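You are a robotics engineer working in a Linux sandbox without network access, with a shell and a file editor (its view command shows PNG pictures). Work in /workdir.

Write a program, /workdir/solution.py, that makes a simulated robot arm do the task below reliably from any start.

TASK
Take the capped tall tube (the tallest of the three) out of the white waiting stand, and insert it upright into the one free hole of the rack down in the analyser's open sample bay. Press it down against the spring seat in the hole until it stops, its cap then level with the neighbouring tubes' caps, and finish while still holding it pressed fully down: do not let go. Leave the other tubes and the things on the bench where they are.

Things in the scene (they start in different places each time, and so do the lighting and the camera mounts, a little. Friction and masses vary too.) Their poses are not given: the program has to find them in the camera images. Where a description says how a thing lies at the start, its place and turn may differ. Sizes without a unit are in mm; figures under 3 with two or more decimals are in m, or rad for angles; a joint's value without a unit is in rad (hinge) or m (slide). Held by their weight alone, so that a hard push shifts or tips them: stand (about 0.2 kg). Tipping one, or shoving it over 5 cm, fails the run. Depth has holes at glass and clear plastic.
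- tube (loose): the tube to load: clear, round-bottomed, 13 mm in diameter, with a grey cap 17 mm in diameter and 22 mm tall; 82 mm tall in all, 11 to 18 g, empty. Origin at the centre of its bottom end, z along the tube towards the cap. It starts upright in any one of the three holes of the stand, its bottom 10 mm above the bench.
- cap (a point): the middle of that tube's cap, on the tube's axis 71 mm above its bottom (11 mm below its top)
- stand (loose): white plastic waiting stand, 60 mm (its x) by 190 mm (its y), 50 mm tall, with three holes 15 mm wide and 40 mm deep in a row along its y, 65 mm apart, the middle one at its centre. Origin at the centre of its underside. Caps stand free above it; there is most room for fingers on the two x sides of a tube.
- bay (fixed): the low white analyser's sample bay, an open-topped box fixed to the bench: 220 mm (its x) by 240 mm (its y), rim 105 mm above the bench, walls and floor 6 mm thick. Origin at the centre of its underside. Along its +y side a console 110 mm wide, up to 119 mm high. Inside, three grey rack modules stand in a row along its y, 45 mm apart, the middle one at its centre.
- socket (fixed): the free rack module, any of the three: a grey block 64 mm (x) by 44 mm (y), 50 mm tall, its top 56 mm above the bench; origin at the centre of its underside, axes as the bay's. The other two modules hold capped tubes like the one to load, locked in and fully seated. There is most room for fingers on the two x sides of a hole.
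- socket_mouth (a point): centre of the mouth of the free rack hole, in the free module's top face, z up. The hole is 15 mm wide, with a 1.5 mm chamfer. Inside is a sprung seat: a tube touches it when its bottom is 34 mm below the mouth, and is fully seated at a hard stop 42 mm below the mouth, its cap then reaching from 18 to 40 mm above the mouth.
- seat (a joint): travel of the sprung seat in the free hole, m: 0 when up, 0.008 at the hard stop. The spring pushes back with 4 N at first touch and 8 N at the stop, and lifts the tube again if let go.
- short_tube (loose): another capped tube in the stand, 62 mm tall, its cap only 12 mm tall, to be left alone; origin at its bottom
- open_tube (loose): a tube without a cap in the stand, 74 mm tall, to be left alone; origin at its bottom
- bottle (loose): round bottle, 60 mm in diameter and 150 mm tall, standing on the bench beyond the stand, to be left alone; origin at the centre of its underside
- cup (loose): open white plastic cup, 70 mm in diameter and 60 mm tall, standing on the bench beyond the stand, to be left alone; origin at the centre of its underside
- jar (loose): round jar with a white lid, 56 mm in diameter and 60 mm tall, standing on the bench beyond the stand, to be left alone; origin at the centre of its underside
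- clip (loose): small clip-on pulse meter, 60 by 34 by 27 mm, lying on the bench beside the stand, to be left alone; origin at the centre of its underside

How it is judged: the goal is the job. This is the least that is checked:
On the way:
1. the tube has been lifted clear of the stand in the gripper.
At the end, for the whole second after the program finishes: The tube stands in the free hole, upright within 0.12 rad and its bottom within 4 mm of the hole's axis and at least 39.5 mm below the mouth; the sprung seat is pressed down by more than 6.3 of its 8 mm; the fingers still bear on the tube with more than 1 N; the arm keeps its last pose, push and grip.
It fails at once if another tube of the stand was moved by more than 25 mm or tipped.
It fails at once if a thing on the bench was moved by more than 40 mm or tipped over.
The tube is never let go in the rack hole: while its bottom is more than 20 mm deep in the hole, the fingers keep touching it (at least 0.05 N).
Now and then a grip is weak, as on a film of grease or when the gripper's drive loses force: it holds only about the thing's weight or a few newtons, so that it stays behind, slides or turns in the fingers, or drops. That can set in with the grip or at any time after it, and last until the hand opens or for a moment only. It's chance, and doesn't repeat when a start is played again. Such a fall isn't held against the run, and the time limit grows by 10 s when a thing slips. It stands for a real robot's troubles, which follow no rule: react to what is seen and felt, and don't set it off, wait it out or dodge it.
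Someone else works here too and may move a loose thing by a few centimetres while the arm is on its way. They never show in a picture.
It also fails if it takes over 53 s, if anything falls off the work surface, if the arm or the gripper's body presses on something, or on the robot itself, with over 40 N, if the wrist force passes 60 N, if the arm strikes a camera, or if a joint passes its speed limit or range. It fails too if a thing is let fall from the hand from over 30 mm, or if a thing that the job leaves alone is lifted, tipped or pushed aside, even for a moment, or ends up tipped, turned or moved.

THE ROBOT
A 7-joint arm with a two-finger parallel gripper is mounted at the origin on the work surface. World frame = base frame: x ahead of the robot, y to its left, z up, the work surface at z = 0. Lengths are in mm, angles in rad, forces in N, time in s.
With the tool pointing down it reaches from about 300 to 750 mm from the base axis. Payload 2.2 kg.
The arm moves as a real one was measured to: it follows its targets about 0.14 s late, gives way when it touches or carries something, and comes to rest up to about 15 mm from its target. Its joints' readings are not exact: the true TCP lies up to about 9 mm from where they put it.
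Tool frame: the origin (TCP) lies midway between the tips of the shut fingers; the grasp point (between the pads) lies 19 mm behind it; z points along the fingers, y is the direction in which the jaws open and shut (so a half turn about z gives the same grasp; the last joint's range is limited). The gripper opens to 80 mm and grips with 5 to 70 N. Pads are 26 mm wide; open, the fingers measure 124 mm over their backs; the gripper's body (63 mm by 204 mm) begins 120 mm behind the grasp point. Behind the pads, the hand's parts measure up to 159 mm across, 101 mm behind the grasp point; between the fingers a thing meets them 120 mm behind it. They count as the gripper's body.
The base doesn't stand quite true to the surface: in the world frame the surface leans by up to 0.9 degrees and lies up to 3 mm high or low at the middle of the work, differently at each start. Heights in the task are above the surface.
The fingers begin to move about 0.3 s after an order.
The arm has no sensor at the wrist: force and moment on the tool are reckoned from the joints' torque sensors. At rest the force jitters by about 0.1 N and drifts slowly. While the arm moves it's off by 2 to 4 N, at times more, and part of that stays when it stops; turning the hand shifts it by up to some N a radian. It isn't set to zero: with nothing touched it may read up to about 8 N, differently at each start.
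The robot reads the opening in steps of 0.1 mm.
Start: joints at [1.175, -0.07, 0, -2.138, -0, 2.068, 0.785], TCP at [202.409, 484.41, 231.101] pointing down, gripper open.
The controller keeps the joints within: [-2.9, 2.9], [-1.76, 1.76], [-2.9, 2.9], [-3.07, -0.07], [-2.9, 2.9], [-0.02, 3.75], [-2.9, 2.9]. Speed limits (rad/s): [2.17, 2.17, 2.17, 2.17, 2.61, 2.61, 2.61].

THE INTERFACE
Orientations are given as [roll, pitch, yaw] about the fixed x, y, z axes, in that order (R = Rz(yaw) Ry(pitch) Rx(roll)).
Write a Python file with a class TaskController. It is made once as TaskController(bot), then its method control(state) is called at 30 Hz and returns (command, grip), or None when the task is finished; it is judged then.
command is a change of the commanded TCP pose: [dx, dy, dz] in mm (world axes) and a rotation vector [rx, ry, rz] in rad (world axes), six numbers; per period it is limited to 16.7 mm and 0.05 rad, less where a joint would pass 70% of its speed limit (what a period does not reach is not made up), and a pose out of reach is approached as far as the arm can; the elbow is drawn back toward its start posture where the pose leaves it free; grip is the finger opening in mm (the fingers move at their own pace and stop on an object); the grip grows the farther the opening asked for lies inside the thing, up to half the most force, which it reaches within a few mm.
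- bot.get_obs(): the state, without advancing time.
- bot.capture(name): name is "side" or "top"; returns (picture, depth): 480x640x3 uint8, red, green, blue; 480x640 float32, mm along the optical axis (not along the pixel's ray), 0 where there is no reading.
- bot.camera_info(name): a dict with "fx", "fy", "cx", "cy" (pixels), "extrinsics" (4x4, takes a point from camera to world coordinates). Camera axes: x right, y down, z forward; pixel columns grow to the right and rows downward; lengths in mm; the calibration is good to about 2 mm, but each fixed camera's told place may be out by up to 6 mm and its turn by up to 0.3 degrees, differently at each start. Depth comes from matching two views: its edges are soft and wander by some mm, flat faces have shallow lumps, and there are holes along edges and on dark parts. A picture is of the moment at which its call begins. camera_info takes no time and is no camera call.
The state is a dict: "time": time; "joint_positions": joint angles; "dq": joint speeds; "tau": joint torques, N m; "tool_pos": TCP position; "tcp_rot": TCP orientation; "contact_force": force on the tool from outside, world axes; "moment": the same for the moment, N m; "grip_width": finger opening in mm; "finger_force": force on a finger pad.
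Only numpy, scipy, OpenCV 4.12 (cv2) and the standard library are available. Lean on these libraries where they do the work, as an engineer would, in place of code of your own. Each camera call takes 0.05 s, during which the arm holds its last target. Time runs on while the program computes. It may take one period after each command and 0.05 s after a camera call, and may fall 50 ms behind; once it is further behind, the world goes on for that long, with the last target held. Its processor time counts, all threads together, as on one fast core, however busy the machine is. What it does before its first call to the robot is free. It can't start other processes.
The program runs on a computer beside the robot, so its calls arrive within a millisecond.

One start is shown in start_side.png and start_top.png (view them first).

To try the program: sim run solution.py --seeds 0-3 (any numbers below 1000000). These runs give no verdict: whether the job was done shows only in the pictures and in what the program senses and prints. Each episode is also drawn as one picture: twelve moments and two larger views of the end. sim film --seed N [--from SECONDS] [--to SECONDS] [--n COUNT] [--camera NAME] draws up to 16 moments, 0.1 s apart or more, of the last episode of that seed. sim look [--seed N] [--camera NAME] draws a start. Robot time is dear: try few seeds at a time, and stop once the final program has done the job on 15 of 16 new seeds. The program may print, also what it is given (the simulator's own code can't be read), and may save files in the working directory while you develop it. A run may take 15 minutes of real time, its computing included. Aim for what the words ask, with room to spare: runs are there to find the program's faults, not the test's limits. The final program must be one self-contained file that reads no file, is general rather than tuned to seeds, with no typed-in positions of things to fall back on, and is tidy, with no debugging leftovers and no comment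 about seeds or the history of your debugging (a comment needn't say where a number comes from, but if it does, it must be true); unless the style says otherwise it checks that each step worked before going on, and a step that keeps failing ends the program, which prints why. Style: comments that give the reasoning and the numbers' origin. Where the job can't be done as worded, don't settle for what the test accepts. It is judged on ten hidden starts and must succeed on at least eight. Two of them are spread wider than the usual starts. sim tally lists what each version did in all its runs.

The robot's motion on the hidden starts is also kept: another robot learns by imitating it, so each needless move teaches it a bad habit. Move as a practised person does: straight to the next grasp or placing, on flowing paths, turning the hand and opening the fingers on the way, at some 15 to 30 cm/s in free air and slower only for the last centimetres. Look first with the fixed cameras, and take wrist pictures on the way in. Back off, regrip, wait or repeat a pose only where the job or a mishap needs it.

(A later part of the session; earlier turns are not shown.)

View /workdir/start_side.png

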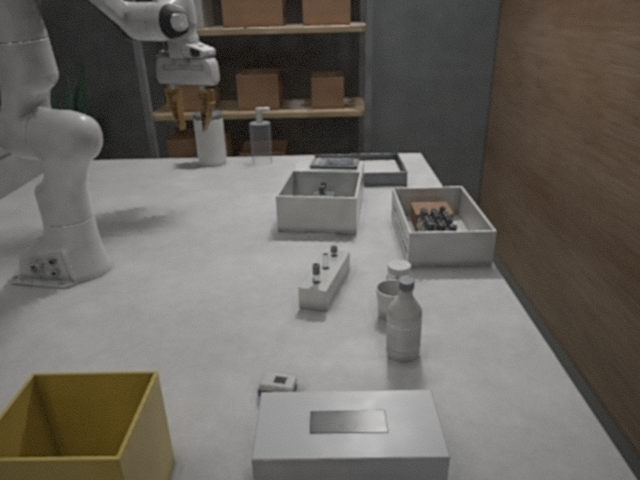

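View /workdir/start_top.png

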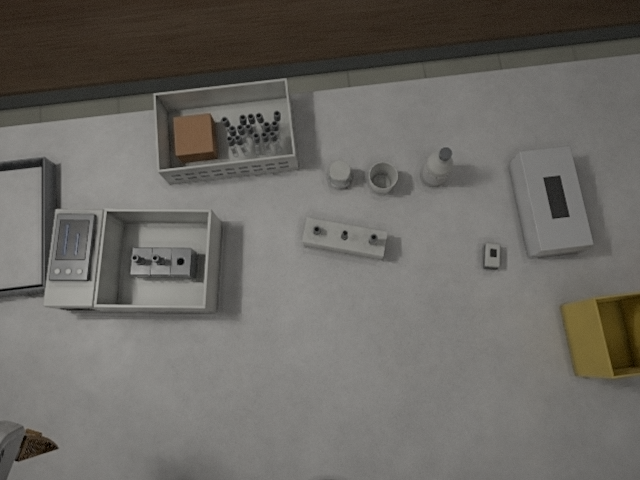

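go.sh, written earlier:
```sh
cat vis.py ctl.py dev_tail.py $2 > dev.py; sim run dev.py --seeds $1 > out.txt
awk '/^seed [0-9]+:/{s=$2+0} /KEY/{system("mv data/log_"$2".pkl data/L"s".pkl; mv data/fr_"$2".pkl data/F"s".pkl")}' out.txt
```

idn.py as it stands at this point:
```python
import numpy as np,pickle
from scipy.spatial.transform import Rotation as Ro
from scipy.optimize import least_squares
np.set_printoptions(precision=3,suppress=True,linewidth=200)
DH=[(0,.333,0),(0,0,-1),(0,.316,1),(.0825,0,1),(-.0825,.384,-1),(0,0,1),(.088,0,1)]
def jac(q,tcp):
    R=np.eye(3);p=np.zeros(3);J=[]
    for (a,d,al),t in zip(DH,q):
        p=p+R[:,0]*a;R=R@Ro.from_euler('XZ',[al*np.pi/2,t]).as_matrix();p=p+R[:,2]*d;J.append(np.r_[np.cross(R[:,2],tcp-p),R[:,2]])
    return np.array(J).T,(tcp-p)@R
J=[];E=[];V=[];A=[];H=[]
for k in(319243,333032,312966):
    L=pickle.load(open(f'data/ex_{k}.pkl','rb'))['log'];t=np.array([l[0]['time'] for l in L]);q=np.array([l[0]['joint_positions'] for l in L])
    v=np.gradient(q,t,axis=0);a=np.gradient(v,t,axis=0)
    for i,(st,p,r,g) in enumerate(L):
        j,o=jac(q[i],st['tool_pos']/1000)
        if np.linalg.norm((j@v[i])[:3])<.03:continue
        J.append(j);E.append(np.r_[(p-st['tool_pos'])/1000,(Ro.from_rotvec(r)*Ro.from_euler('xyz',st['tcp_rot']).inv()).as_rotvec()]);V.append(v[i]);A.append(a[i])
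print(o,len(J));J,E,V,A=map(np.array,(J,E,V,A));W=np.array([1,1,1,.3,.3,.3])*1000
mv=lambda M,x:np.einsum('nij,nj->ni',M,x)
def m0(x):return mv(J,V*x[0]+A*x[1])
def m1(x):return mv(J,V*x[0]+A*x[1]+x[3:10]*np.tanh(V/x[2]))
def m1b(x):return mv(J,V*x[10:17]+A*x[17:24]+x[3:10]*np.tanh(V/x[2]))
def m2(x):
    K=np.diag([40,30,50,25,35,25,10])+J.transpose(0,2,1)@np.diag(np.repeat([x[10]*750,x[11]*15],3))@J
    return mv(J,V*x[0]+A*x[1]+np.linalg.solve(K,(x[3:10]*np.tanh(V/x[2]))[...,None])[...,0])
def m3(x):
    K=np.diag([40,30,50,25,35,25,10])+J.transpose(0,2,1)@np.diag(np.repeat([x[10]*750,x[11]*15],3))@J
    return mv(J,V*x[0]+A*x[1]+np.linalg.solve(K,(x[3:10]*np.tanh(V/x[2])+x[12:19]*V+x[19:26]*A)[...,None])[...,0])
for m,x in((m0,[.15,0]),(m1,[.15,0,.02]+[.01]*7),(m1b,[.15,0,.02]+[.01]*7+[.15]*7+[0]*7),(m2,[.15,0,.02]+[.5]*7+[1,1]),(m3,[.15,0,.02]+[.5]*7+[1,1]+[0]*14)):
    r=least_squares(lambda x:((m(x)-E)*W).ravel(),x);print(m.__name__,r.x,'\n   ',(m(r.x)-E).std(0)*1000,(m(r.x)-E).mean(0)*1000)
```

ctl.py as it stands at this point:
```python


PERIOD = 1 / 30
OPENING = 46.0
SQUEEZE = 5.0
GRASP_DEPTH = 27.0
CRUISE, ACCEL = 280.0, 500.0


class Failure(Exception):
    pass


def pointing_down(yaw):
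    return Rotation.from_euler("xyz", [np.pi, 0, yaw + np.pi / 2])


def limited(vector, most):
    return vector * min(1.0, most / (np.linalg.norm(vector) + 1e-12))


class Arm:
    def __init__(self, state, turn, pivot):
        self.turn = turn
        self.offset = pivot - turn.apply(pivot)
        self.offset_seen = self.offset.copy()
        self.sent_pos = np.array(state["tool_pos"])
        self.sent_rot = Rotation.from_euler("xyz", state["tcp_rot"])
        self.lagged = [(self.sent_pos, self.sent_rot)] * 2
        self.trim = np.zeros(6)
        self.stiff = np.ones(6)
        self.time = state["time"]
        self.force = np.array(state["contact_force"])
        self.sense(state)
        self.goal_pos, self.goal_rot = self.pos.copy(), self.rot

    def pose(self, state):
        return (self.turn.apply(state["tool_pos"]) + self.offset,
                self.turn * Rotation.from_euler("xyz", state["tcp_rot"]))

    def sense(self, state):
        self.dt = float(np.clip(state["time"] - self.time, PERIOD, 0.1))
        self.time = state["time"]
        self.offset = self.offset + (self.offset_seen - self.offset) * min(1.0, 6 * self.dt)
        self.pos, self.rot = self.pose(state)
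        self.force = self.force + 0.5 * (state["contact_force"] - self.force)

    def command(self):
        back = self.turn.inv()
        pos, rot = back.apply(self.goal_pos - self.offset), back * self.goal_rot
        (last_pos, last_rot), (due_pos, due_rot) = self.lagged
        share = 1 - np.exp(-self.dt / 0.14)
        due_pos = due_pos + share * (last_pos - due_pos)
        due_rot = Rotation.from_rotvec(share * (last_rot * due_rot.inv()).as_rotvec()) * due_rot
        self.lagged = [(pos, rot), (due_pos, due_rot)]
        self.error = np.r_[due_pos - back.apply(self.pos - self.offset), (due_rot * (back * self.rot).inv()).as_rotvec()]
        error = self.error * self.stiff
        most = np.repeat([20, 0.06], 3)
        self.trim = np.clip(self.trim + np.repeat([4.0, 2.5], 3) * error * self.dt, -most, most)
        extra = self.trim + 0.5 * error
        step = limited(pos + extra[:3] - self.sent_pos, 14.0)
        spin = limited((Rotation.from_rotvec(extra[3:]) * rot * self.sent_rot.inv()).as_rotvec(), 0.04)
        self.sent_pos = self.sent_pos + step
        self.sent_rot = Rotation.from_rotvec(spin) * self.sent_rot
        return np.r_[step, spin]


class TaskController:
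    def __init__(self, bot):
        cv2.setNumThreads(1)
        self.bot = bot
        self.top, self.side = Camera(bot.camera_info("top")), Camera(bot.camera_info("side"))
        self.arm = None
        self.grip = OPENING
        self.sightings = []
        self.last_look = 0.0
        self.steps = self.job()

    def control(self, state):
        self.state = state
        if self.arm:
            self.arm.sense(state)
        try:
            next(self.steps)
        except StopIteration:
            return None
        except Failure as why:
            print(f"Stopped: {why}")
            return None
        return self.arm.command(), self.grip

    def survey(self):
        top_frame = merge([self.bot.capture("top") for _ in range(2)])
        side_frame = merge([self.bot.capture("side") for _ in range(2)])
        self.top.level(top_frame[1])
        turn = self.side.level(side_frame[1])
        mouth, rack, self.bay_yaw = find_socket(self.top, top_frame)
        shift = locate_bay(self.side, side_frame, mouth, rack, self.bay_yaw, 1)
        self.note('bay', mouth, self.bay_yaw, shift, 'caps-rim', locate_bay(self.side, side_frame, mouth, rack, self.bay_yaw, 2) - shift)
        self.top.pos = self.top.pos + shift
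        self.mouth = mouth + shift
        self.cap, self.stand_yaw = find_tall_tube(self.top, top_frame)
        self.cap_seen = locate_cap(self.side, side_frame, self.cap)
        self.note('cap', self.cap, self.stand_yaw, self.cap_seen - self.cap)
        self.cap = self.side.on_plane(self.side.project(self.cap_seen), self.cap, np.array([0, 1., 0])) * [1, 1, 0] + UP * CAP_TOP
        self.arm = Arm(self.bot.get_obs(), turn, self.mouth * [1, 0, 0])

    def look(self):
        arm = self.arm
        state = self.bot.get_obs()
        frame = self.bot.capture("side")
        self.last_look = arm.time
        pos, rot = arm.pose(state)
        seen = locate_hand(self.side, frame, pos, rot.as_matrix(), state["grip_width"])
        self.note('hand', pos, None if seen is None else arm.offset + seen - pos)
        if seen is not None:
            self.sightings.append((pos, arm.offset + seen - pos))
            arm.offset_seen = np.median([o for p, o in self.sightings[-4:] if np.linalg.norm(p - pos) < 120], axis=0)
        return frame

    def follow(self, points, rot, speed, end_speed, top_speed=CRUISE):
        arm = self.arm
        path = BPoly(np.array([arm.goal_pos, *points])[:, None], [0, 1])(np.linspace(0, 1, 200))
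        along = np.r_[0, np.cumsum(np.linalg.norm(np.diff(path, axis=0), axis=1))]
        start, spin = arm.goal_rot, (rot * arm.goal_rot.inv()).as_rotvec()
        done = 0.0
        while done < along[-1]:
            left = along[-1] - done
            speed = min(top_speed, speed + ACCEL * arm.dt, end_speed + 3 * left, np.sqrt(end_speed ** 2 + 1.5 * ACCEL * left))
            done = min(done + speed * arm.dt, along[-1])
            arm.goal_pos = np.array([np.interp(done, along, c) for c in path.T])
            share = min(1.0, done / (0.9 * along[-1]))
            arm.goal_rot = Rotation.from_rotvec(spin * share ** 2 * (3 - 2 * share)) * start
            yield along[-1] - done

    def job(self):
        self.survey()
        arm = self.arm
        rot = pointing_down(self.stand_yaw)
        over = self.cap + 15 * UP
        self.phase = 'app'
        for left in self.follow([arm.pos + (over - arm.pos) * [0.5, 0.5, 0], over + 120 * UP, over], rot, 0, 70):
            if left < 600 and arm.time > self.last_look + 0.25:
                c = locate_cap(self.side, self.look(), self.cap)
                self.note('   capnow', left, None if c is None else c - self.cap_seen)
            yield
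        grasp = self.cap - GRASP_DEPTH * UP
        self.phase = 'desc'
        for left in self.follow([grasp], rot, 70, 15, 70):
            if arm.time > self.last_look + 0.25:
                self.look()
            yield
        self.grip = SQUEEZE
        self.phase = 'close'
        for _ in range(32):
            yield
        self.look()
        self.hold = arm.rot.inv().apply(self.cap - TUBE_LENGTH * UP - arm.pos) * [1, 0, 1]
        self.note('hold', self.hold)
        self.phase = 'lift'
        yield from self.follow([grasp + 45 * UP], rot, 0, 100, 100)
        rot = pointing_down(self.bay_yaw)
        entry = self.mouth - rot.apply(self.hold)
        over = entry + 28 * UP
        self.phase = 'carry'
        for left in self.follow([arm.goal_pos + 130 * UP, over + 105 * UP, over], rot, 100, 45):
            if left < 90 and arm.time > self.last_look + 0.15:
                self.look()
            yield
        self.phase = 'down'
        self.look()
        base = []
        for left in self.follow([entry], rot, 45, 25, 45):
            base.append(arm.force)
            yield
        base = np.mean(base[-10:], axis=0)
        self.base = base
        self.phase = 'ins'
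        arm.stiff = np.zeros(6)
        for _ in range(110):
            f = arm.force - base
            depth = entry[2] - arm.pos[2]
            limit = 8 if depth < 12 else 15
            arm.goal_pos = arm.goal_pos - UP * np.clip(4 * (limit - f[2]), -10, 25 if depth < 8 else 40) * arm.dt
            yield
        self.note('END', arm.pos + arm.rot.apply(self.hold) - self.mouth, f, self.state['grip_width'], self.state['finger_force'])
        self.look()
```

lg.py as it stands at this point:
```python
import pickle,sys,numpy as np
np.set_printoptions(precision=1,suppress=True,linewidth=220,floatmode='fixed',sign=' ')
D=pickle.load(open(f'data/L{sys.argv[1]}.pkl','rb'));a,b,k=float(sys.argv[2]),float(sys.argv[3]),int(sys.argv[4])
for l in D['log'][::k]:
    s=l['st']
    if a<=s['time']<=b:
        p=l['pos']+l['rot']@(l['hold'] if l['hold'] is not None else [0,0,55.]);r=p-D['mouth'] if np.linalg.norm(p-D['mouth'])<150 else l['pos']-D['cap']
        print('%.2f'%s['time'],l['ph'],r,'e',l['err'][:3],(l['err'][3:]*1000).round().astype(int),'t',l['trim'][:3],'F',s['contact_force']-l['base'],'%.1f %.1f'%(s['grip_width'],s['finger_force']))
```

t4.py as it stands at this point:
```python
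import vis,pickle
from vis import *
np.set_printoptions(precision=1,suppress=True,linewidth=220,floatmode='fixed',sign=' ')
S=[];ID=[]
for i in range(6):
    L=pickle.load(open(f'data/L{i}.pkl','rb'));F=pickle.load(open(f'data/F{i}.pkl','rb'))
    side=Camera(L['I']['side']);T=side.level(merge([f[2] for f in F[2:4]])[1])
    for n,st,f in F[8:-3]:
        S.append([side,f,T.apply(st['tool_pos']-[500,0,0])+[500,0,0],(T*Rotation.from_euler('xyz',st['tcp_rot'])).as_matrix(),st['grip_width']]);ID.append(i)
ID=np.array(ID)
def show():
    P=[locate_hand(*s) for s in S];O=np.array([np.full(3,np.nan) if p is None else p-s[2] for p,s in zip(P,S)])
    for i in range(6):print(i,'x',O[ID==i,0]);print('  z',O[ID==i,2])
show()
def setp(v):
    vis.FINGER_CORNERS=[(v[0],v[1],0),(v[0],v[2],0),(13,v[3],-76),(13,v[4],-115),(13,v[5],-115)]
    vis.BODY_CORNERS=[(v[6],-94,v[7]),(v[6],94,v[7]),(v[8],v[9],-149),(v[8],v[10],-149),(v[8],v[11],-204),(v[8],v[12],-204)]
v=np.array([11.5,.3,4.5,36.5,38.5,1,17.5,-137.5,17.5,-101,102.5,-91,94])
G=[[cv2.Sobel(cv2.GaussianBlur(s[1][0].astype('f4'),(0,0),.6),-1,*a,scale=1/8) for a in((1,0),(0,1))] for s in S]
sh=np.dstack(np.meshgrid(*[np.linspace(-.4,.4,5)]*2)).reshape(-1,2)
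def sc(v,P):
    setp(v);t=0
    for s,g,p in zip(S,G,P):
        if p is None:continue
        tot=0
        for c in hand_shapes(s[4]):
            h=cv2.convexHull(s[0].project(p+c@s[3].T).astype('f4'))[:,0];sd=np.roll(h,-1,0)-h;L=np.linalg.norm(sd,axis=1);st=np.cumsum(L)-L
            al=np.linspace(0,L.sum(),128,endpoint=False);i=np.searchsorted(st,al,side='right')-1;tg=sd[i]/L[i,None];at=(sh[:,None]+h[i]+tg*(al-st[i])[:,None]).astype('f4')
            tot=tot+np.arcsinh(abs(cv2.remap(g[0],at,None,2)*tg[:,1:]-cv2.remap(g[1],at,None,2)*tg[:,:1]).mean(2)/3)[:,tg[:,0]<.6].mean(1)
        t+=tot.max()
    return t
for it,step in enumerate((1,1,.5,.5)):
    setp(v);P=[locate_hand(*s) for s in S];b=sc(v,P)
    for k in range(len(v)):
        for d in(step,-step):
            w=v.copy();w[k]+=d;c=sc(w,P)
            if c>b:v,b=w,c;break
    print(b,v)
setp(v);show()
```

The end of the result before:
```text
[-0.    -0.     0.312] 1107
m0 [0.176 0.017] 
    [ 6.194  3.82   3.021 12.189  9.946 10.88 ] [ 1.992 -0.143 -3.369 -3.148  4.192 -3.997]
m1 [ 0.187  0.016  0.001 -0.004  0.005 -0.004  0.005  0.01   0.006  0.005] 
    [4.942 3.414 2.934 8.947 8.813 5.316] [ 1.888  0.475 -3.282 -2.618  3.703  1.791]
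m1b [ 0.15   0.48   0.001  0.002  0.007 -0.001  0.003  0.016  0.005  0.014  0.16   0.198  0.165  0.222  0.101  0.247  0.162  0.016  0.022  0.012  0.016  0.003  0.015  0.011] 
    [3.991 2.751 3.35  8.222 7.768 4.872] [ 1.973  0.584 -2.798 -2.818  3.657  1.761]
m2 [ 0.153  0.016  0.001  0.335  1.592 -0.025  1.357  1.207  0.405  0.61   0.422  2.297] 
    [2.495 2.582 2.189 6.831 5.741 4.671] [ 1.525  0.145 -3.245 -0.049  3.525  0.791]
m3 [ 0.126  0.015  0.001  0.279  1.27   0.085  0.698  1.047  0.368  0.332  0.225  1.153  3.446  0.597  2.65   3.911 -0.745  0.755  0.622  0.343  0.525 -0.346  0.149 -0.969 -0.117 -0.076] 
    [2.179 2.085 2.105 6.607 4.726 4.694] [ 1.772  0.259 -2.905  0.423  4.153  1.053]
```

```bash
cd /workdir; sed -n '1,10p' idn.py > idn2.py; cat >> idn2.py <<'E'
J=[];E=[];V=[];A=[];DT=[]
for k in(319243,333032,312966):
    L=pickle.load(open(f'data/ex_{k}.pkl','rb'))['log'];t=np.array([l[0]['time'] for l in L]);q=np.array([l[0]['joint_positions'] for l in L])
    v=np.gradient(q,t,axis=0);a=np.gradient(v,t,axis=0);DT+=list(np.gradient(t))
    for i,(st,p,r,g) in enumerate(L):
        j,o=jac(q[i],st['tool_pos']/1000)
        J.append(j);E.append(np.r_[(p-st['tool_pos'])/1000,(Ro.from_rotvec(r)*Ro.from_euler('xyz',st['tcp_rot']).inv()).as_rotvec()]);V.append(np.linalg.pinv(j)@j@v[i]);A.append(a[i])
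J,E,V,A=map(np.array,(J,E,V,A));W=np.array([1,1,1,.2,.2,.2])*1000
mv=lambda M,x:np.einsum('nij,nj->ni',M,x)
w=np.where(np.linalg.norm(mv(J,V)[:,:3],axis=1)>.015,1,.3)[:,None]
def m(x):
    z=np.zeros(7);Z=[]
    for v,dt in zip(V,DT):z=z+(np.sign(v)-z)*(1-np.exp(-abs(v)*dt/x0));Z.append(z)
    K=np.diag([40,30,50,25,35,25,10])+J.transpose(0,2,1)@np.diag(np.repeat([x[10]*750,x[11]*15],3))@J
    return mv(J,V*x[0]+A*x[1]+np.linalg.solve(K,(x[3:10]*np.array(Z))[...,None])[...,0])+x[12:18]/1000
for x0 in(.0003,.001,.003):
    r=least_squares(lambda x:((m(x)-E)*W*w).ravel(),[.15,0,.02]+[.5]*7+[1,1]+[0]*6);print(x0,r.cost,r.x,'\n   ',(m(r.x)-E)[w[:,0]==1].std(0)*1000)
E
python3 idn2.py
```

```text
0.0003 23857.843662312123 [    0.164     0.017 10714.058    -0.481     1.898    -0.551     1.37      0.843     0.244     0.901     0.935     6.219    -1.342    -0.486     2.953     1.146    -3.868     0.223] 
    [ 3.253  2.956  2.454 10.033  7.301  5.979]
0.001 25121.775292403145 [    0.166     0.017 14474.418    -0.785     2.117    -0.926     1.297     0.916     0.309     1.112     1.122     7.564    -1.221    -0.581     2.953     1.188    -3.623     0.009] 
    [ 3.441  3.106  2.486 10.008  7.424  5.698]
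0.003 26673.97176896355 [    0.168     0.018 36663.949    -1.672     2.545    -1.6       1.296     1.095     0.364     1.633     1.523    10.829    -1.209    -0.693     3.007     1.273    -3.521    -0.126] 
    [3.678 3.295 2.6   9.946 7.829 5.274]
```

```bash
cd /workdir; python3 - <<'E'
s=open('ctl.py').read()
a=s.index("class Arm:");b=s.index("class TaskController")
s=s[:a]+'''def jacobian(joints, tcp):
    """Jacobian of the TCP, in m and rad."""
    rot, origin, columns = np.eye(3), np.zeros(3), []
    for (a, d, twist), angle in zip(ARM_LINKS, joints):
        origin = origin + a * rot[:, 0]
        rot = rot @ Rotation.from_euler("XZ", [twist * np.pi / 2, angle]).as_matrix()
        origin = origin + d * rot[:, 2]
        columns.append(np.r_[np.cross(rot[:, 2], tcp / 1000 - origin), rot[:, 2]])
    return np.array(columns).T


class Arm:
    """Makes the TCP follow a goal pose given in the bench frame.

    The goal is smoothed into the pose that is due. The command leads that pose by the arm's
    lag and friction, and a PI loop on the joint readings trims away the rest.
    """

    def __init__(self, state, turn, pivot):
        self.turn = turn                          # world frame to bench frame
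        self.offset = pivot - turn.apply(pivot)   # includes the error of the joint readings
        self.offset_seen = self.offset            # the camera's latest word on it
        self.sent_pos = self.due_pos = np.array(state["tool_pos"])
        self.sent_rot = self.due_rot = Rotation.from_euler("xyz", state["tcp_rot"])
        self.velocity = np.zeros(6)
        self.trim = np.zeros(6)
        self.trimmed = ALL_AXES
        self.time = state["time"]
        self.force = np.array(state["contact_force"])
        self.sense(state)
        self.goal_pos, self.goal_rot = self.pos, self.rot

    def pose(self, state):
        return (self.turn.apply(state["tool_pos"]) + self.offset,
                self.turn * Rotation.from_euler("xyz", state["tcp_rot"]))

    def sense(self, state):
        self.state = state
        self.dt = float(np.clip(state["time"] - self.time, PERIOD, 0.1))
        self.time = state["time"]
        self.offset = self.offset + (self.offset_seen - self.offset) * 6 * self.dt
        self.pos, self.rot = self.pose(state)
        self.force = self.force + 0.5 * (state["contact_force"] - self.force)

    def command(self):
        state, back = self.state, self.turn.inv()
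        pos, rot = back.apply(self.goal_pos - self.offset), back * self.goal_rot
        for _ in range(3):
            accel = SMOOTHING ** 2 * difference(pos, rot, self.due_pos, self.due_rot) - 1.8 * SMOOTHING * self.velocity
            self.velocity = self.velocity + accel * self.dt / 3
            self.due_pos, self.due_rot = moved(self.due_pos, self.due_rot, self.velocity * self.dt / 3)

        jac = jacobian(state["joint_positions"], state["tool_pos"])
        give = TO_MM[:, None] * jac @ np.linalg.inv(JOINT_STIFFNESS + jac.T @ TOOL_STIFFNESS @ jac)
        joint_speeds = np.linalg.pinv(jac) @ ((self.velocity + 0.05 * accel) / TO_MM)
        lead = LAG * self.velocity + INERTIA * accel + give @ (JOINT_FRICTION * np.tanh(joint_speeds / 0.015))

        self.error = difference(self.due_pos, self.due_rot, state["tool_pos"], Rotation.from_euler("xyz", state["tcp_rot"]))
        error = self.error * self.trimmed
        self.trim = np.clip(self.trim + 3.0 * error * self.dt, -MOST_TRIM, MOST_TRIM)
        lead += self.trim + 0.7 * error
        if not self.trimmed[2]:
            # Pressing bends the arm sideways too; lead by that, so that the push is straight down.
            bend = give @ jac[2]
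            lead += bend / bend[2] * self.error[2] * ALL_BUT_HEIGHT

        step = difference(*moved(self.due_pos, self.due_rot, lead), self.sent_pos, self.sent_rot)
        step = np.r_[limited(step[:3], 16.0), limited(step[3:], 0.045)]
        self.sent_pos, self.sent_rot = moved(self.sent_pos, self.sent_rot, step)
        return step


'''+s[b:]
s=s.replace('''

class Failure''','''
# Link offsets (a, d in m, twist in quarter turns) of the Franka arm, modified Denavit-Hartenberg.
ARM_LINKS = [(0, 0.333, 0), (0, 0, -1), (0, 0.316, 1), (0.0825, 0, 1), (-0.0825, 0.384, -1), (0, 0, 1), (0.088, 0, 1)]
# How the arm trails its command. The joint stiffness is assumed, the rest fitted to logged free moves.
LAG, INERTIA = 0.14, 0.014  # s, s^2
JOINT_STIFFNESS = np.diag([40, 30, 50, 25, 35, 25, 10])
TOOL_STIFFNESS = np.diag([315, 315, 315, 34, 34, 34])
JOINT_FRICTION = np.array([0.33, 1.6, 0, 1.35, 1.2, 0.4, 0.6])
SMOOTHING = 9.0  # rad/s, about the arm's own natural frequency
MOST_TRIM = np.repeat([20, 0.06], 3)
TO_MM = np.repeat([1000, 1], 3)
ALL_AXES, ALL_BUT_HEIGHT, TURN_ONLY = np.array([[1, 1, 1, 1, 1, 1], [1, 1, 0, 1, 1, 1], [0, 0, 0, 1, 1, 1]])


class Failure''',1)
s=s.replace('''def jacobian''','''def difference(pos, rot, from_pos, from_rot):
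    return np.r_[pos - from_pos, (rot * from_rot.inv()).as_rotvec()]


def moved(pos, rot, step):
    return pos + step[:3], Rotation.from_rotvec(step[3:]) * rot


def jacobian''',1)
s=s.replace("arm.stiff = np.zeros(6)","arm.trimmed = TURN_ONLY").replace("range(110)","range(75)").replace("range(32)","range(24)")
s=s.replace("""c - self.cap_seen)
""","""c - self.cap_seen)
                if c is not None and np.linalg.norm(c - self.cap_seen) > 8:
                    self.note('MOVED', left, c - self.cap_seen, arm.pos - self.cap)
                    for _ in range(4):
                        self.note('MOVED top', find_tall_tube(self.top, self.bot.capture('top')), locate_cap(self.side, self.look(), self.cap) - self.cap_seen + self.cap)
                        yield
                    return
""")
s=s.replace("""'finger_force'])
        self.look()""","""'finger_force'])""")
s=s.replace("""            if left < 90 and""","""            if self.state['grip_width'] < 8:
                self.note('DROP')
                yield from self.follow([arm.goal_pos + 100 * UP, np.array([200, 480, 230])], rot, 100, 45)
                return
            if left < 90 and""")
open('ctl.py','w').write(s)
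E
cat > sm.py <<'E'
import pickle,sys,numpy as np,re
np.set_printoptions(precision=1,suppress=True,linewidth=220,floatmode='fixed',sign=' ')
out=open('out.txt').read()
for m in re.finditer(r"^seed (\d+): (.*)\n.*?: (\{.*\})((?:\n  .*)*)",out,re.M):
    i=m[1];print('#',i,m[2][:90],m[3].replace("'",''))
    for l in m[4].split('\n'):
        if l.strip() and not re.search(r' (hand|capnow|hold|bay|cap) [\[\dN]|KEY|printed',l):print('  ',l.strip())
    try:D=pickle.load(open(f'data/L{i}.pkl','rb'))
    except Exception:continue
    L=D['log'];ev=[];w=False;on=False
    for l in L:
        s=l['st']
        if l['grip']>10:on=w=False
        elif s['finger_force']>30 and not on:on=True
        elif on and (s['finger_force']<20)!=w:w=not w;ev.append('%s@%.2f(%s z%.0f)'%('weak' if w else 'firm',s['time'],l['ph'],l['pos'][2]))
        if on and s['grip_width']<9:on=False;ev.append('lost@%.2f(%s)'%(s['time'],l['pos']))
        if on and w and len(ev) and ev[-1][:4]=='weak' and s['time']-float(ev[-1][5:].split('(')[0])>.06:ev.append('%.1fN'%s['finger_force'])
    if ev:print('   SLIP',*ev)
    if len(sys.argv)>1:
        g=lambda ph:np.array([l['pos'] for l in L if l['ph']==ph])
        try:print('   close',g('close')[-1]-D['cap'],'liftdev',abs(g('lift')-g('close')[-1])[:,:2].max(0),'entry err',[l['err'][:3] for l in L if l['ph']=='ins'][4])
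        except Exception:pass
E
bash go.sh 6-17; python3 sm.py v; python3 lg.py 6 2.5 13 4
```

```text
# 6 ran (12.58 s, 0.12 s of it while the program computed) {wrist_N: 12.69, joint_speed: 0.37}
   11.07 END [  1.56   0.34 -44.88] [-3.59 -1.1  13.45] 13.53 35.00
   close [  0.6  -0.5 -26.8] liftdev [ 1.7  1.7] entry err [-0.4 -0.3  0.7]
# 7 ran (13.7 s) {wrist_N: 16.77, joint_speed: 0.49}
   12.30 END [ -1.14  -0.95 -45.58] [-1.38 -2.53 14.44] 13.53 35.00
   close [  0.8  -0.9 -26.4] liftdev [ 1.9  2.1] entry err [-0.7 -0.2  1.5]
# 8 ran (12.63 s) {wrist_N: 14.21, joint_speed: 0.44}
   11.23 END [  3.65   1.53 -42.46] [-0.99  0.61 13.43] 11.62 35.01
   SLIP weak@6.75(carry z209) 1.8N firm@6.92(carry z214)
   close [  2.2  -0.7 -26.8] liftdev [ 1.2  3.3] entry err [ 0.2 -0.9  1.4]
# 9 ran (12.61 s, 0.11 s of it while the program computed) {wrist_N: 13.31, joint_speed: 0.46}
   11.10 END [  2.56   1.44 -44.91] [-0.68  0.56 13.27] 13.53 35.00
   close [  1.2  -0.9 -27.4] liftdev [ 0.8  2.4] entry err [-0.4 -1.0  0.6]
# 10 ran (12.71 s, 0.11 s of it while the program computed) {wrist_N: 15.36, joint_speed: 0.44}
   11.20 END [  2.27   0.21 -45.39] [-2.59  0.65 14.17] 13.53 35.00
   close [  1.1  -1.0 -27.1] liftdev [ 2.2  2.8] entry err [-0.6 -1.2  1.0]
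# 11 ran (12.59 s, 0.09 s of it while the program computed) {wrist_N: 14.23, joint_speed: 0.44}
   11.10 END [  3.07   1.58 -44.64] [-1.22  0.6  13.78] 13.53 35.00
   close [  1.5  -0.8 -27.8] liftdev [ 1.2  3.4] entry err [-0.1 -0.9  1.8]
# 12 ran (12.73 s) {wrist_N: 15.19, joint_speed: 0.47}
   11.33 END [  0.26  -0.24 -45.77] [-4.8  -3.64 15.02] 13.53 35.00
   close [  2.4  -0.8 -27.2] liftdev [ 1.4  3.5] entry err [-0.5  0.3  0.4]
# 13 ran (12.77 s) {wrist_N: 15.05, joint_speed: 0.47}
   11.37 END [  2.89   0.55 -45.57] [-0.64  1.07 13.62] 13.53 35.00
   close [  2.8  -1.0 -26.5] liftdev [ 2.1  3.3] entry err [-0.2 -0.2  0.5]
# 14 ran (13.21 s, 0.11 s of it while the program computed) {wrist_N: 14.62, joint_speed: 0.56}
   11.70 END [  1.26   1.06 -46.24] [-3.07  1.12 13.43] 11.72 35.01
   close [  1.3  -1.0 -27.4] liftdev [ 2.4  2.8] entry err [-0.9 -1.1  1.4]
# 15 ran (13.1 s) {wrist_N: 14.7, joint_speed: 0.52}
   11.70 END [  2.47   1.67 -44.48] [-4.08 -0.95 15.08] 13.53 35.01
   close [  2.3  -2.1 -26.6] liftdev [ 1.5  4.2] entry err [-0.1 -0.7  1.1]
# 16 ran (12.45 s, 0.05 s of it while the program computed) {wrist_N: 13.4, joint_speed: 0.34}
   11.05 END [  1.79   2.69 -47.05] [-1.4   1.71 12.87] 13.53 35.00
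   close [  0.9  -0.4 -27.0] liftdev [ 1.1  2.4] entry err [ 0.2  0.8  0.4]
# 17 ran (12.37 s) {wrist_N: 14.1, joint_speed: 0.42}
   10.97 END [  1.72   1.38 -45.38] [-2.87 -0.11 13.11] 13.53 35.00
   close [  1.3  -0.7 -27.1] liftdev [ 1.5  3.2] entry err [-0.5 -0.6  1.4]
2.58 app [-138.8  217.6  121.7] e [ 1.0  1.3 -1.9] [-8  0  1] t [ 10.4 -15.2   0.8] F [-1.5  1.2  0.1] 46.0 0.0
2.72 app [-121.5  194.5  117.8] e [ 3.1 -6.3 -2.0] [-7  0 -2] t [ 11.6 -16.6  -0.1] F [-3.2  3.6  1.8] 46.0 0.0
2.90 app [-91.8 144.2 110.6] e [ 1.1  0.1 -2.3] [-1  3  1] t [ 12.3 -18.1  -1.3] F [-2.0  1.2  1.9] 46.0 0.0
3.03 app [-71.9 112.0 103.9] e [-0.1  2.6 -2.2] [ 0  5  1] t [ 12.5 -17.5  -2.1] F [-2.4  3.5  0.4] 46.0 0.0
3.22 app [-45.8  71.0  91.6] e [ 1.1  0.9 -4.0] [ 8  0  0] t [ 12.6 -16.0  -4.1] F [-1.4  3.8  0.8] 46.0 0.0
3.35 app [-26.3  44.9  77.7] e [-1.9  0.7 -2.9] [ 5  2 -3] t [ 12.4 -16.2  -5.5] F [-1.6  2.1  1.5] 46.0 0.0
3.53 app [-8.1  9.6 50.6] e [-2.3  8.0  0.6] [ 7 -6 -1] t [ 10.9 -12.7  -6.4] F [-1.9 -0.4  0.7] 46.0 0.0
3.72 app [ 0.9 -3.7 21.0] e [-3.5  8.6  9.0] [  6 -11  -2] t [ 9.3 -8.0 -2.9] F [-2.9  3.4  0.8] 46.0 0.0
3.85 desc [ 4.4 -3.8 11.5] e [-5.1  5.4  7.1] [ 4 -8 -3] t [ 7.6 -5.3  0.5] F [-2.2  2.0 -2.6] 46.0 0.0
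4.03 desc [ 6.0 -4.0  3.7] e [-6.1  4.3  0.7] [ 0  5  0] t [ 4.1 -2.9  1.8] F [-0.9  2.8  1.6] 46.0 0.0
4.17 desc [ 2.5 -2.5 -6.4] e [-2.5  2.6  1.8] [-7  5  3] t [ 2.5 -1.4  2.3] F [-2.0  0.2  0.0] 46.0 0.0
4.35 desc [  0.4   1.5 -17.4] e [-0.3 -1.5  1.8] [-12   5  -2] t [ 2.1 -1.7  3.5] F [-1.7  2.6  0.6] 46.0 0.0
4.48 desc [  1.0   0.9 -21.6] e [-1.0 -1.0  0.7] [ -7   4 -10] t [ 1.8 -2.2  3.9] F [-1.5  1.1 -1.3] 46.0 0.0
4.67 close [  0.5  -0.1 -26.7] e [-0.5  0.1  1.4] [-3  1 -8] t [ 1.4 -2.4  4.5] F [-2.0  1.4  0.9] 46.0 0.0
4.80 close [  0.2   0.1 -28.1] e [-0.2 -0.2  1.6] [ 2 -3 -3] t [ 1.3 -2.3  5.1] F [-3.2  1.7  0.3] 46.0 0.0
4.93 close [  0.5   1.0 -29.2] e [-0.5 -1.0  2.3] [ 4 -4 -3] t [ 1.1 -2.7  5.9] F [-2.5  2.4  0.3] 44.8 0.0
5.07 close [  0.3   0.3 -29.5] e [-0.2 -0.3  2.5] [ 3 -4 -2] t [ 1.0 -2.9  6.9] F [-2.9  2.2  0.1] 33.5 0.0
5.20 close [  0.2  -0.8 -28.1] e [-0.2  0.8  1.1] [ 2 -3 -1] t [ 0.9 -2.8  7.6] F [-2.5  1.5  0.0] 20.3 0.0
5.33 close [  0.6  -0.7 -26.9] e [-0.6  0.7 -0.1] [ 1 -1 -1] t [ 0.7 -2.4  7.7] F [-3.3  2.5  0.6] 13.5 35.0
5.52 lift [  0.6  -0.1 -27.3] e [-0.6  0.1  2.4] [ 1 -2 -1] t [ 0.4 -2.3  8.3] F [-2.9  2.5  0.9] 13.5 35.0
5.65 lift [  1.3  -0.9 -20.9] e [-1.3  0.9  2.0] [10 -2  1] t [-0.0 -2.0  9.4] F [-0.8  1.2 -1.7] 13.5 35.0
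5.78 lift [ 2.1  1.0 -6.4] e [-2.1 -1.0 -2.5] [10 -2  2] t [-0.7 -2.1  9.1] F [-4.0  1.4 -1.2] 13.5 35.0
5.92 lift [ 1.9  0.8  7.4] e [-2.0 -0.8 -4.2] [ 6  2  2] t [-1.6 -2.6  7.5] F [-2.2  1.5  0.2] 13.5 35.0
6.05 carry [  0.7   0.0  17.4] e [-0.7  0.3 -1.5] [ 3  2  2] t [-2.1 -2.6  6.3] F [-1.6  3.3 -0.8] 13.5 35.0
6.18 carry [  0.1   1.7  29.7] e [-0.4  1.9  3.3] [ 3 -2  3] t [-2.2 -2.1  6.9] F [-1.8  0.9 -2.9] 13.5 35.0
6.32 carry [  1.4  11.2  51.1] e [-2.5  3.5  3.4] [ 1  0  4] t [-2.8 -1.0  8.5] F [-1.0  2.0 -0.5] 13.5 35.0
6.45 carry [-0.1 31.2 77.8] e [-2.6  5.1 -1.3] [-2  6  6] t [-4.0  0.9  8.8] F [-1.6  0.1 -0.8] 13.5 35.0
6.58 carry [-3.5 62.3 99.6] e [-1.3  3.3 -5.1] [-4  7  5] t [-4.7  2.6  7.1] F [-1.1  1.1  1.0] 13.5 35.0
6.72 carry [ -6.7  99.2 111.0] e [-0.6 -0.0 -3.7] [-3  5  3] t [-5.0  3.1  5.3] F [-0.3  2.6 -0.2] 13.5 35.0
6.85 carry [ -9.8 135.5 116.0] e [-0.1 -0.5 -0.7] [-2  2  2] t [-5.1  2.8  4.6] F [-3.1  2.5  0.7] 13.5 35.0
6.98 carry [-13.0 170.7 119.1] e [ 0.5  1.1 -0.3] [-2  1  2] t [-5.0  3.0  4.5] F [-1.3  0.9  0.6] 13.5 35.0
7.12 carry [-17.4 207.6 119.9] e [ 2.1  1.2 -1.6] [-2 -2  2] t [-4.4  3.5  4.1] F [-1.9  1.6  0.4] 13.5 35.0
7.30 carry [  1.3 -77.4  93.4] e [ 2.9  2.1 -4.5] [-1  1  0] t [-3.0  4.2  2.3] F [-3.0  4.7  1.2] 13.5 35.0
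7.48 carry [ -2.1 -37.9  76.7] e [ 3.4  3.6 -5.2] [-1 -1  0] t [-1.0  6.5 -0.6] F [-2.0  0.8  1.2] 13.5 35.0
7.67 carry [-0.6 -5.8 49.5] e [ 0.8 -5.7  2.5] [ 0 -2 -3] t [-0.0  5.3 -0.9] F [-3.1  4.1 -0.5] 13.5 35.0
7.85 carry [-0.6  2.2 31.0] e [ 0.4 -5.1  6.0] [ 0 -5 -3] t [ 0.3  1.9  2.1] F [-2.7  3.8 -0.1] 13.5 35.0
8.03 down [  0.0   0.8  27.6] e [-0.2 -1.4 -0.3] [ 0 -1  0] t [ 0.4  0.7  3.3] F [-2.9  2.5  1.5] 13.5 35.0
8.17 down [-0.0  1.0 22.8] e [ 0.1 -1.0 -1.3] [-1  2  0] t [ 0.3  0.2  2.7] F [-2.8  1.2  0.5] 13.5 35.0
8.30 down [-1.2  0.9 14.1] e [ 1.2 -0.9  1.5] [-1 -1 -1] t [ 0.6 -0.1  2.9] F [-2.5  3.1 -1.2] 13.5 35.0
8.43 down [-0.7  1.0  7.1] e [ 0.7 -0.9  2.6] [-1 -1  0] t [ 1.0 -0.5  3.8] F [-2.2  3.5  0.9] 13.5 35.0
8.57 ins [ 0.1  0.6  2.9] e [-0.1 -0.5  1.6] [-2 -1  1] t [ 1.1 -0.7  4.5] F [ 0.1  0.7  1.3] 13.5 35.0
8.70 ins [ 0.4  0.4 -0.1] e [-0.4 -0.3  0.7] [-2  0  1] t [ 1.1 -0.7  4.5] F [ 0.3  0.9  0.7] 13.5 35.0
8.83 ins [ 0.2  0.4 -3.6] e [-0.2 -0.3  0.6] [-2  0  1] t [ 1.1 -0.7  4.5] F [-0.5 -0.3  0.8] 13.5 35.0
8.97 ins [ 0.7  0.3 -7.0] e [-0.6 -0.2  0.7] [-2  1  1] t [ 1.1 -0.7  4.5] F [ 1.2  0.8  0.8] 13.5 35.0
9.10 ins [  1.0   0.1 -10.3] e [-0.9 -0.0  0.5] [-2  0  2] t [ 1.1 -0.7  4.5] F [ 1.1 -0.9 -0.5] 13.5 35.0
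9.23 ins [  1.0   0.1 -14.1] e [-1.0  0.0  0.3] [-2  0  2] t [ 1.1 -0.7  4.5] F [ 0.5 -2.5  0.9] 13.5 35.0
9.37 ins [  1.0   0.2 -18.7] e [-0.9 -0.1  0.2] [-2  1  2] t [ 1.1 -0.7  4.5] F [ 1.0 -2.4 -0.4] 13.5 35.0
9.50 ins [  1.0   0.4 -23.7] e [-0.9 -0.3  0.2] [-2  1  1] t [ 1.1 -0.7  4.5] F [ 0.6 -1.7  0.1] 13.5 35.0
9.63 ins [  1.0   0.4 -28.9] e [-0.9 -0.4  0.1] [-1  1  1] t [ 1.1 -0.7  4.5] F [ 1.6 -1.0  0.4] 13.5 35.0
9.77 ins [  1.0   0.4 -34.1] e [-1.0 -0.4  0.0] [-1  0  1] t [ 1.1 -0.7  4.5] F [ 1.1 -1.2 -0.0] 13.5 35.0
9.90 ins [  1.2   0.5 -37.8] e [-1.2 -0.5 -1.6] [-1  0  1] t [ 1.1 -0.7  4.5] F [-1.0  0.1  4.1] 13.5 35.0
10.03 ins [  1.2   0.6 -38.3] e [-1.2 -0.6 -6.5] [ 0  1  0] t [ 1.1 -0.7  4.5] F [-1.0  1.4  4.5] 13.5 35.0
10.17 ins [  1.1   0.5 -40.2] e [-1.1 -0.5 -9.8] [ 0  1  0] t [ 1.1 -0.7  4.5] F [-0.8 -0.0  7.1] 13.5 35.0
10.30 ins [  1.1   0.4 -43.3] e [ -1.2  -0.4 -11.6] [ 0  0  0] t [ 1.1 -0.7  4.5] F [-0.4 -0.4  7.9] 13.5 35.0
10.43 ins [  1.6   0.6 -44.8] e [ -1.6  -0.5 -14.4] [ 0  1  0] t [ 1.1 -0.7  4.5] F [-2.6 -1.3 11.9] 13.5 35.0
10.57 ins [  1.6   0.5 -44.8] e [ -1.6  -0.5 -17.5] [ 0  1  0] t [ 1.1 -0.7  4.5] F [-2.6 -1.3 11.9] 13.5 35.0
10.70 ins [  1.6   0.5 -44.8] e [ -1.6  -0.5 -19.7] [ 0  1  0] t [ 1.1 -0.7  4.5] F [-3.3 -1.0 13.0] 13.5 35.0
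10.83 ins [  1.6   0.4 -44.8] e [ -1.7  -0.4 -21.3] [ 1  1  0] t [ 1.1 -0.7  4.5] F [-3.2 -1.1 13.3] 13.5 35.0
10.97 ins [  1.6   0.4 -44.9] e [ -1.7  -0.4 -22.5] [ 1  1  0] t [ 1.1 -0.7  4.5] F [-3.6 -1.1 13.3] 13.5 35.0
```

```bash
cd /workdir; cat > rg.py <<'E'
import pickle,re,numpy as np,sys
np.set_printoptions(precision=1,suppress=True,linewidth=220,floatmode='fixed',sign=' ')
for i in range(int(sys.argv[1]),int(sys.argv[2])+1):
    D=pickle.load(open(f'data/L{i}.pkl','rb'));N=D['notes'];f=lambda s:np.array(re.findall(r'\[([^\]]*)\]',s)[-1].split(),float)
    I=[l for l in D['log'] if l['ph']=='ins'];P=np.array([l['pos']+l['rot']@l['hold']-D['mouth'] for l in I]);F=np.array([l['st']['contact_force']-l['base'] for l in I])
    k=(P[:,2]<-12)&(P[:,2]>-33)
    print(i,'caps-rim',f(N[0])[:1],'capseen',f(N[1])[:2],'mid',P[k,:2].mean(0),F[k].mean(0),'entryFz %.1f'%F[P[:,2]>-12,2].max(),'q3 %.2f'%I[0]['st']['joint_positions'][2],D['mouth'][:2],D['cap'][:2])
E
python3 rg.py 0 17; python3 lg.py 15 4.6 6.8 2
```

```text
0 caps-rim [ 1.8] capseen [ 2.5 -2.5] mid [ 1.9  0.9] [ 0.4 -0.6  0.6] entryFz 2.1 q3 0.19 [ 461.8  182.3] [ 383.1 -224.9]
1 caps-rim [ 3.1] capseen [ 2.1  0.5] mid [ 4.0  0.1] [ 0.7 -0.1  0.3] entryFz 1.5 q3 0.18 [ 459.8  314.8] [ 422.6 -165.4]
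2 caps-rim [ 1.1] capseen [-0.2 -2.0] mid [ 0.2 -0.1] [-0.3 -0.6 -0.1] entryFz 0.9 q3 0.01 [ 620.1  261.3] [614.1 -68.9]
3 caps-rim [-2.0] capseen [-1.2 -2.1] mid [ 1.6  2.0] [-0.2  0.2  0.8] entryFz 1.4 q3 0.11 [ 480.6  128.0] [ 554.0 -192.8]
4 caps-rim [ 0.2] capseen [ 3.1 -6.0] mid [ 1.7  1.4] [-0.8 -0.0  1.4] entryFz 2.6 q3 0.06 [ 571.5  300.3] [499.1 -53.5]
5 caps-rim [ 2.1] capseen [ 5.9 -3.4] mid [ 1.6 -2.6] [ 0.1  0.5 -1.3] entryFz 0.3 q3 0.08 [ 625.5  224.5] [ 636.6 -268.6]
6 caps-rim [ 1.1] capseen [ 0.0 -0.7] mid [ 1.0  0.3] [ 1.0 -1.6  0.2] entryFz 1.3 q3 0.04 [ 611.8  131.2] [ 636.4 -204.6]
7 caps-rim [-2.8] capseen [-1.5 -0.8] mid [-0.8 -0.9] [-0.1  0.0 -0.5] entryFz 0.7 q3 0.13 [ 585.0  174.5] [ 564.4 -397.6]
8 caps-rim [ 1.4] capseen [ 1.5 -2.0] mid [ 1.9  2.6] [ 0.7  0.9 -0.2] entryFz 0.8 q3 0.16 [ 463.3  277.2] [ 508.7 -190.6]
9 caps-rim [ 0.2] capseen [ 3.3 -4.6] mid [ 2.0  1.2] [ 1.2 -0.1  1.0] entryFz 2.7 q3 0.02 [ 606.6   82.4] [ 606.5 -247.4]
10 caps-rim [ 1.5] capseen [ 0.9 -0.3] mid [ 1.3  0.6] [ 0.7 -0.5 -1.4] entryFz 1.0 q3 0.11 [ 500.9  108.6] [ 505.6 -272.3]
11 caps-rim [ 2.4] capseen [ 2.9  1.3] mid [ 2.0  1.7] [ 1.0  1.0  1.1] entryFz 1.8 q3 0.14 [ 489.7  247.1] [ 540.0 -181.9]
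12 caps-rim [-1.2] capseen [ 1.6 -1.8] mid [ 0.9 -1.2] [-1.0 -0.7  0.7] entryFz 2.7 q3 0.13 [ 513.2  360.7] [ 509.9 -165.1]
13 caps-rim [ 3.5] capseen [-1.8  6.0] mid [ 1.8 -0.1] [ 0.5  1.0  0.7] entryFz 0.3 q3 0.14 [ 532.5  284.4] [ 460.3 -224.3]
14 caps-rim [-1.3] capseen [ 1.0 -2.6] mid [ 0.9  2.0] [-0.4  0.0  0.3] entryFz 2.5 q3 0.18 [ 469.5  117.6] [ 414.6 -362.9]
15 caps-rim [-0.9] capseen [-1.6 -0.9] mid [ 1.4  1.8] [ 0.2  0.4  0.8] entryFz 1.0 q3 0.20 [ 506.6  215.1] [ 389.4 -307.0]
16 caps-rim [ 0.5] capseen [ 0.7 -5.5] mid [ 1.2  1.8] [ 0.3  0.9  0.8] entryFz 2.2 q3 0.05 [ 619.2  310.7] [649.5 -97.8]
17 caps-rim [ 1.4] capseen [-0.5 -2.1] mid [ 0.9  1.3] [-0.4  1.0 -0.1] entryFz 0.8 q3 0.05 [ 593.5  218.3] [ 576.0 -169.1]
4.60 close [ -2.0  -3.4 -28.0] e [ 2.0  3.3  3.7] [ 5 -8  0] t [ 2.5 -7.4 -4.6] F [-0.9 -0.7  0.4] 46.0 0.0
4.67 close [ -2.1  -3.3 -29.6] e [ 2.1  3.3  4.2] [ 5 -9  0] t [ 2.9 -6.7 -3.8] F [-1.3 -0.4 -0.5] 46.0 0.0
4.73 close [ -1.3  -2.6 -30.4] e [ 1.3  2.5  4.2] [ 3 -7 -1] t [ 3.2 -6.2 -3.0] F [-0.1  0.0 -0.1] 46.0 0.0
4.80 close [ -0.4  -1.6 -31.1] e [ 0.4  1.5  4.5] [ 2 -6 -3] t [ 3.3 -5.8 -2.1] F [-0.3  0.6 -0.1] 46.0 0.0
4.87 close [  0.2  -0.8 -31.8] e [-0.2  0.7  5.0] [ 0 -6 -4] t [ 3.3 -5.6 -1.1] F [ 0.4  0.7  0.0] 46.0 0.0
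4.93 close [  0.6  -0.3 -32.0] e [-0.6  0.2  5.1] [-1 -5 -5] t [ 3.2 -5.6 -0.1] F [ 0.4  0.7  0.8] 44.8 0.0
5.00 close [  0.8  -0.4 -31.6] e [-0.8  0.4  4.6] [-1 -5 -5] t [ 3.0 -5.5  0.9] F [-0.9  0.8  0.8] 39.8 0.0
5.07 close [  1.0  -1.0 -30.4] e [-1.0  0.9  3.5] [ 1 -4 -4] t [ 2.9 -5.4  1.6] F [ 0.2 -0.5  1.6] 33.5 0.0
5.13 close [  1.6  -1.4 -29.0] e [-1.6  1.4  2.0] [ 2 -2 -3] t [ 2.6 -5.1  2.1] F [-0.2 -0.1  1.8] 27.0 0.0
5.20 close [  2.2  -1.7 -27.6] e [-2.2  1.7  0.6] [ 2  1 -2] t [ 2.2 -4.8  2.3] F [ 0.3 -1.3  1.4] 20.3 0.0
5.27 close [  2.5  -2.0 -26.7] e [-2.5  2.0 -0.2] [ 2  3 -2] t [ 1.7 -4.4  2.3] F [ 0.0 -0.9  0.1] 13.8 29.7
5.33 close [  2.4  -2.1 -26.5] e [-2.4  2.1 -0.5] [ 2  3 -2] t [ 1.2 -4.0  2.2] F [-0.1 -0.4 -0.1] 13.5 35.0
5.40 lift [  2.2  -2.0 -26.8] e [-2.2  2.0 -0.2] [ 1  2 -1] t [ 0.7 -3.6  2.1] F [-0.9 -1.2 -0.3] 13.5 35.0
5.52 lift [  2.1  -1.8 -27.4] e [-2.1  1.8  2.5] [ 2  1 -1] t [ 0.0 -3.0  2.8] F [-0.4 -0.8  0.1] 13.5 35.0
5.58 lift [  1.1  -1.9 -25.4] e [-1.0  1.8  2.9] [ 6 -6  0] t [-0.2 -2.6  3.4] F [-2.5  1.3  0.6] 13.5 35.0
5.65 lift [  1.0  -0.3 -20.9] e [-1.0  0.3  1.9] [  7 -10   2] t [-0.4 -2.4  3.8] F [ 0.3 -0.5 -0.9] 13.5 35.0
5.72 lift [  1.9   1.4 -14.4] e [-1.9 -1.4  0.0] [ 5 -7  2] t [-0.7 -2.6  4.0] F [-1.8  0.8 -0.3] 13.5 35.0
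5.78 lift [ 2.5  2.1 -7.1] e [-2.5 -2.1 -1.9] [ 2 -2  1] t [-1.2 -3.1  3.7] F [-2.0  0.1 -0.4] 13.5 35.0
5.85 lift [ 2.2  1.7  0.1] e [-2.2 -1.6 -3.1] [ 0  2  1] t [-1.7 -3.4  3.1] F [-1.3 -1.8  0.4] 13.5 35.0
5.92 lift [ 1.2  0.9  6.7] e [-1.2 -0.9 -3.5] [-1  3  1] t [-2.0 -3.6  2.4] F [-0.8 -1.0  0.7] 13.5 35.0
5.98 carry [  0.2   0.4  12.5] e [-0.2 -0.3 -3.3] [-1  4  2] t [-2.1 -3.7  1.7] F [-0.1  0.3  0.3] 13.5 35.0
6.05 carry [-0.3  0.4 17.5] e [ 0.4  0.1 -1.7] [-1  4  2] t [-2.0 -3.7  1.3] F [-2.8  0.1  0.8] 13.5 35.0
6.12 carry [-0.4  1.4 22.9] e [ 0.8  0.5  0.7] [-1  1  1] t [-1.9 -3.6  1.3] F [-1.5 -0.1  0.2] 13.5 35.0
6.18 carry [  0.5   3.8  29.8] e [ 0.7  1.2  2.6] [-2 -3  1] t [-1.7 -3.4  1.7] F [-1.7 -0.5  0.3] 13.5 35.0
6.25 carry [  2.5   8.4  38.4] e [-0.1  2.1  3.5] [-1 -4  1] t [-1.7 -3.1  2.4] F [-0.6 -1.5 -0.6] 13.5 35.0
6.32 carry [  4.9  16.0  48.3] e [-0.6  2.9  3.5] [-1 -3  2] t [-1.8 -2.5  3.1] F [-1.7 -2.4 -1.3] 13.5 35.0
6.38 carry [  7.6  26.9  59.5] e [-1.0  2.8  2.2] [-2 -1  2] t [-2.0 -1.9  3.6] F [-1.8 -1.2 -0.1] 13.5 35.0
6.45 carry [ 10.8  40.8  70.8] e [-1.2  1.9 -0.1] [-3  2  2] t [-2.2 -1.5  3.7] F [-0.6 -2.1  1.5] 13.5 35.0
6.52 carry [ 14.0  56.4  81.3] e [-1.2  0.9 -2.3] [-4  5  1] t [-2.4 -1.3  3.4] F [ 0.1 -4.2  0.7] 13.5 35.0
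6.58 carry [ 16.9  72.7  89.9] e [-0.5  0.3 -3.7] [-3  8  0] t [-2.6 -1.2  2.7] F [-1.4 -0.9  2.1] 13.5 35.0
6.65 carry [ 19.4  89.2  96.5] e [ 0.7  0.3 -3.9] [-3  9  0] t [-2.5 -1.1  1.9] F [-1.0  0.1  0.7] 13.5 35.0
6.72 carry [  21.9  105.5  101.3] e [ 2.1  1.2 -3.3] [-1  8  0] t [-2.2 -1.0  1.2] F [-1.2 -0.5  1.2] 13.5 35.0
6.78 carry [  24.6  121.0  104.9] e [ 3.3  3.0 -2.2] [ 2  6  0] t [-1.6 -0.5  0.7] F [-1.6 -0.1 -0.1] 13.5 35.0
```

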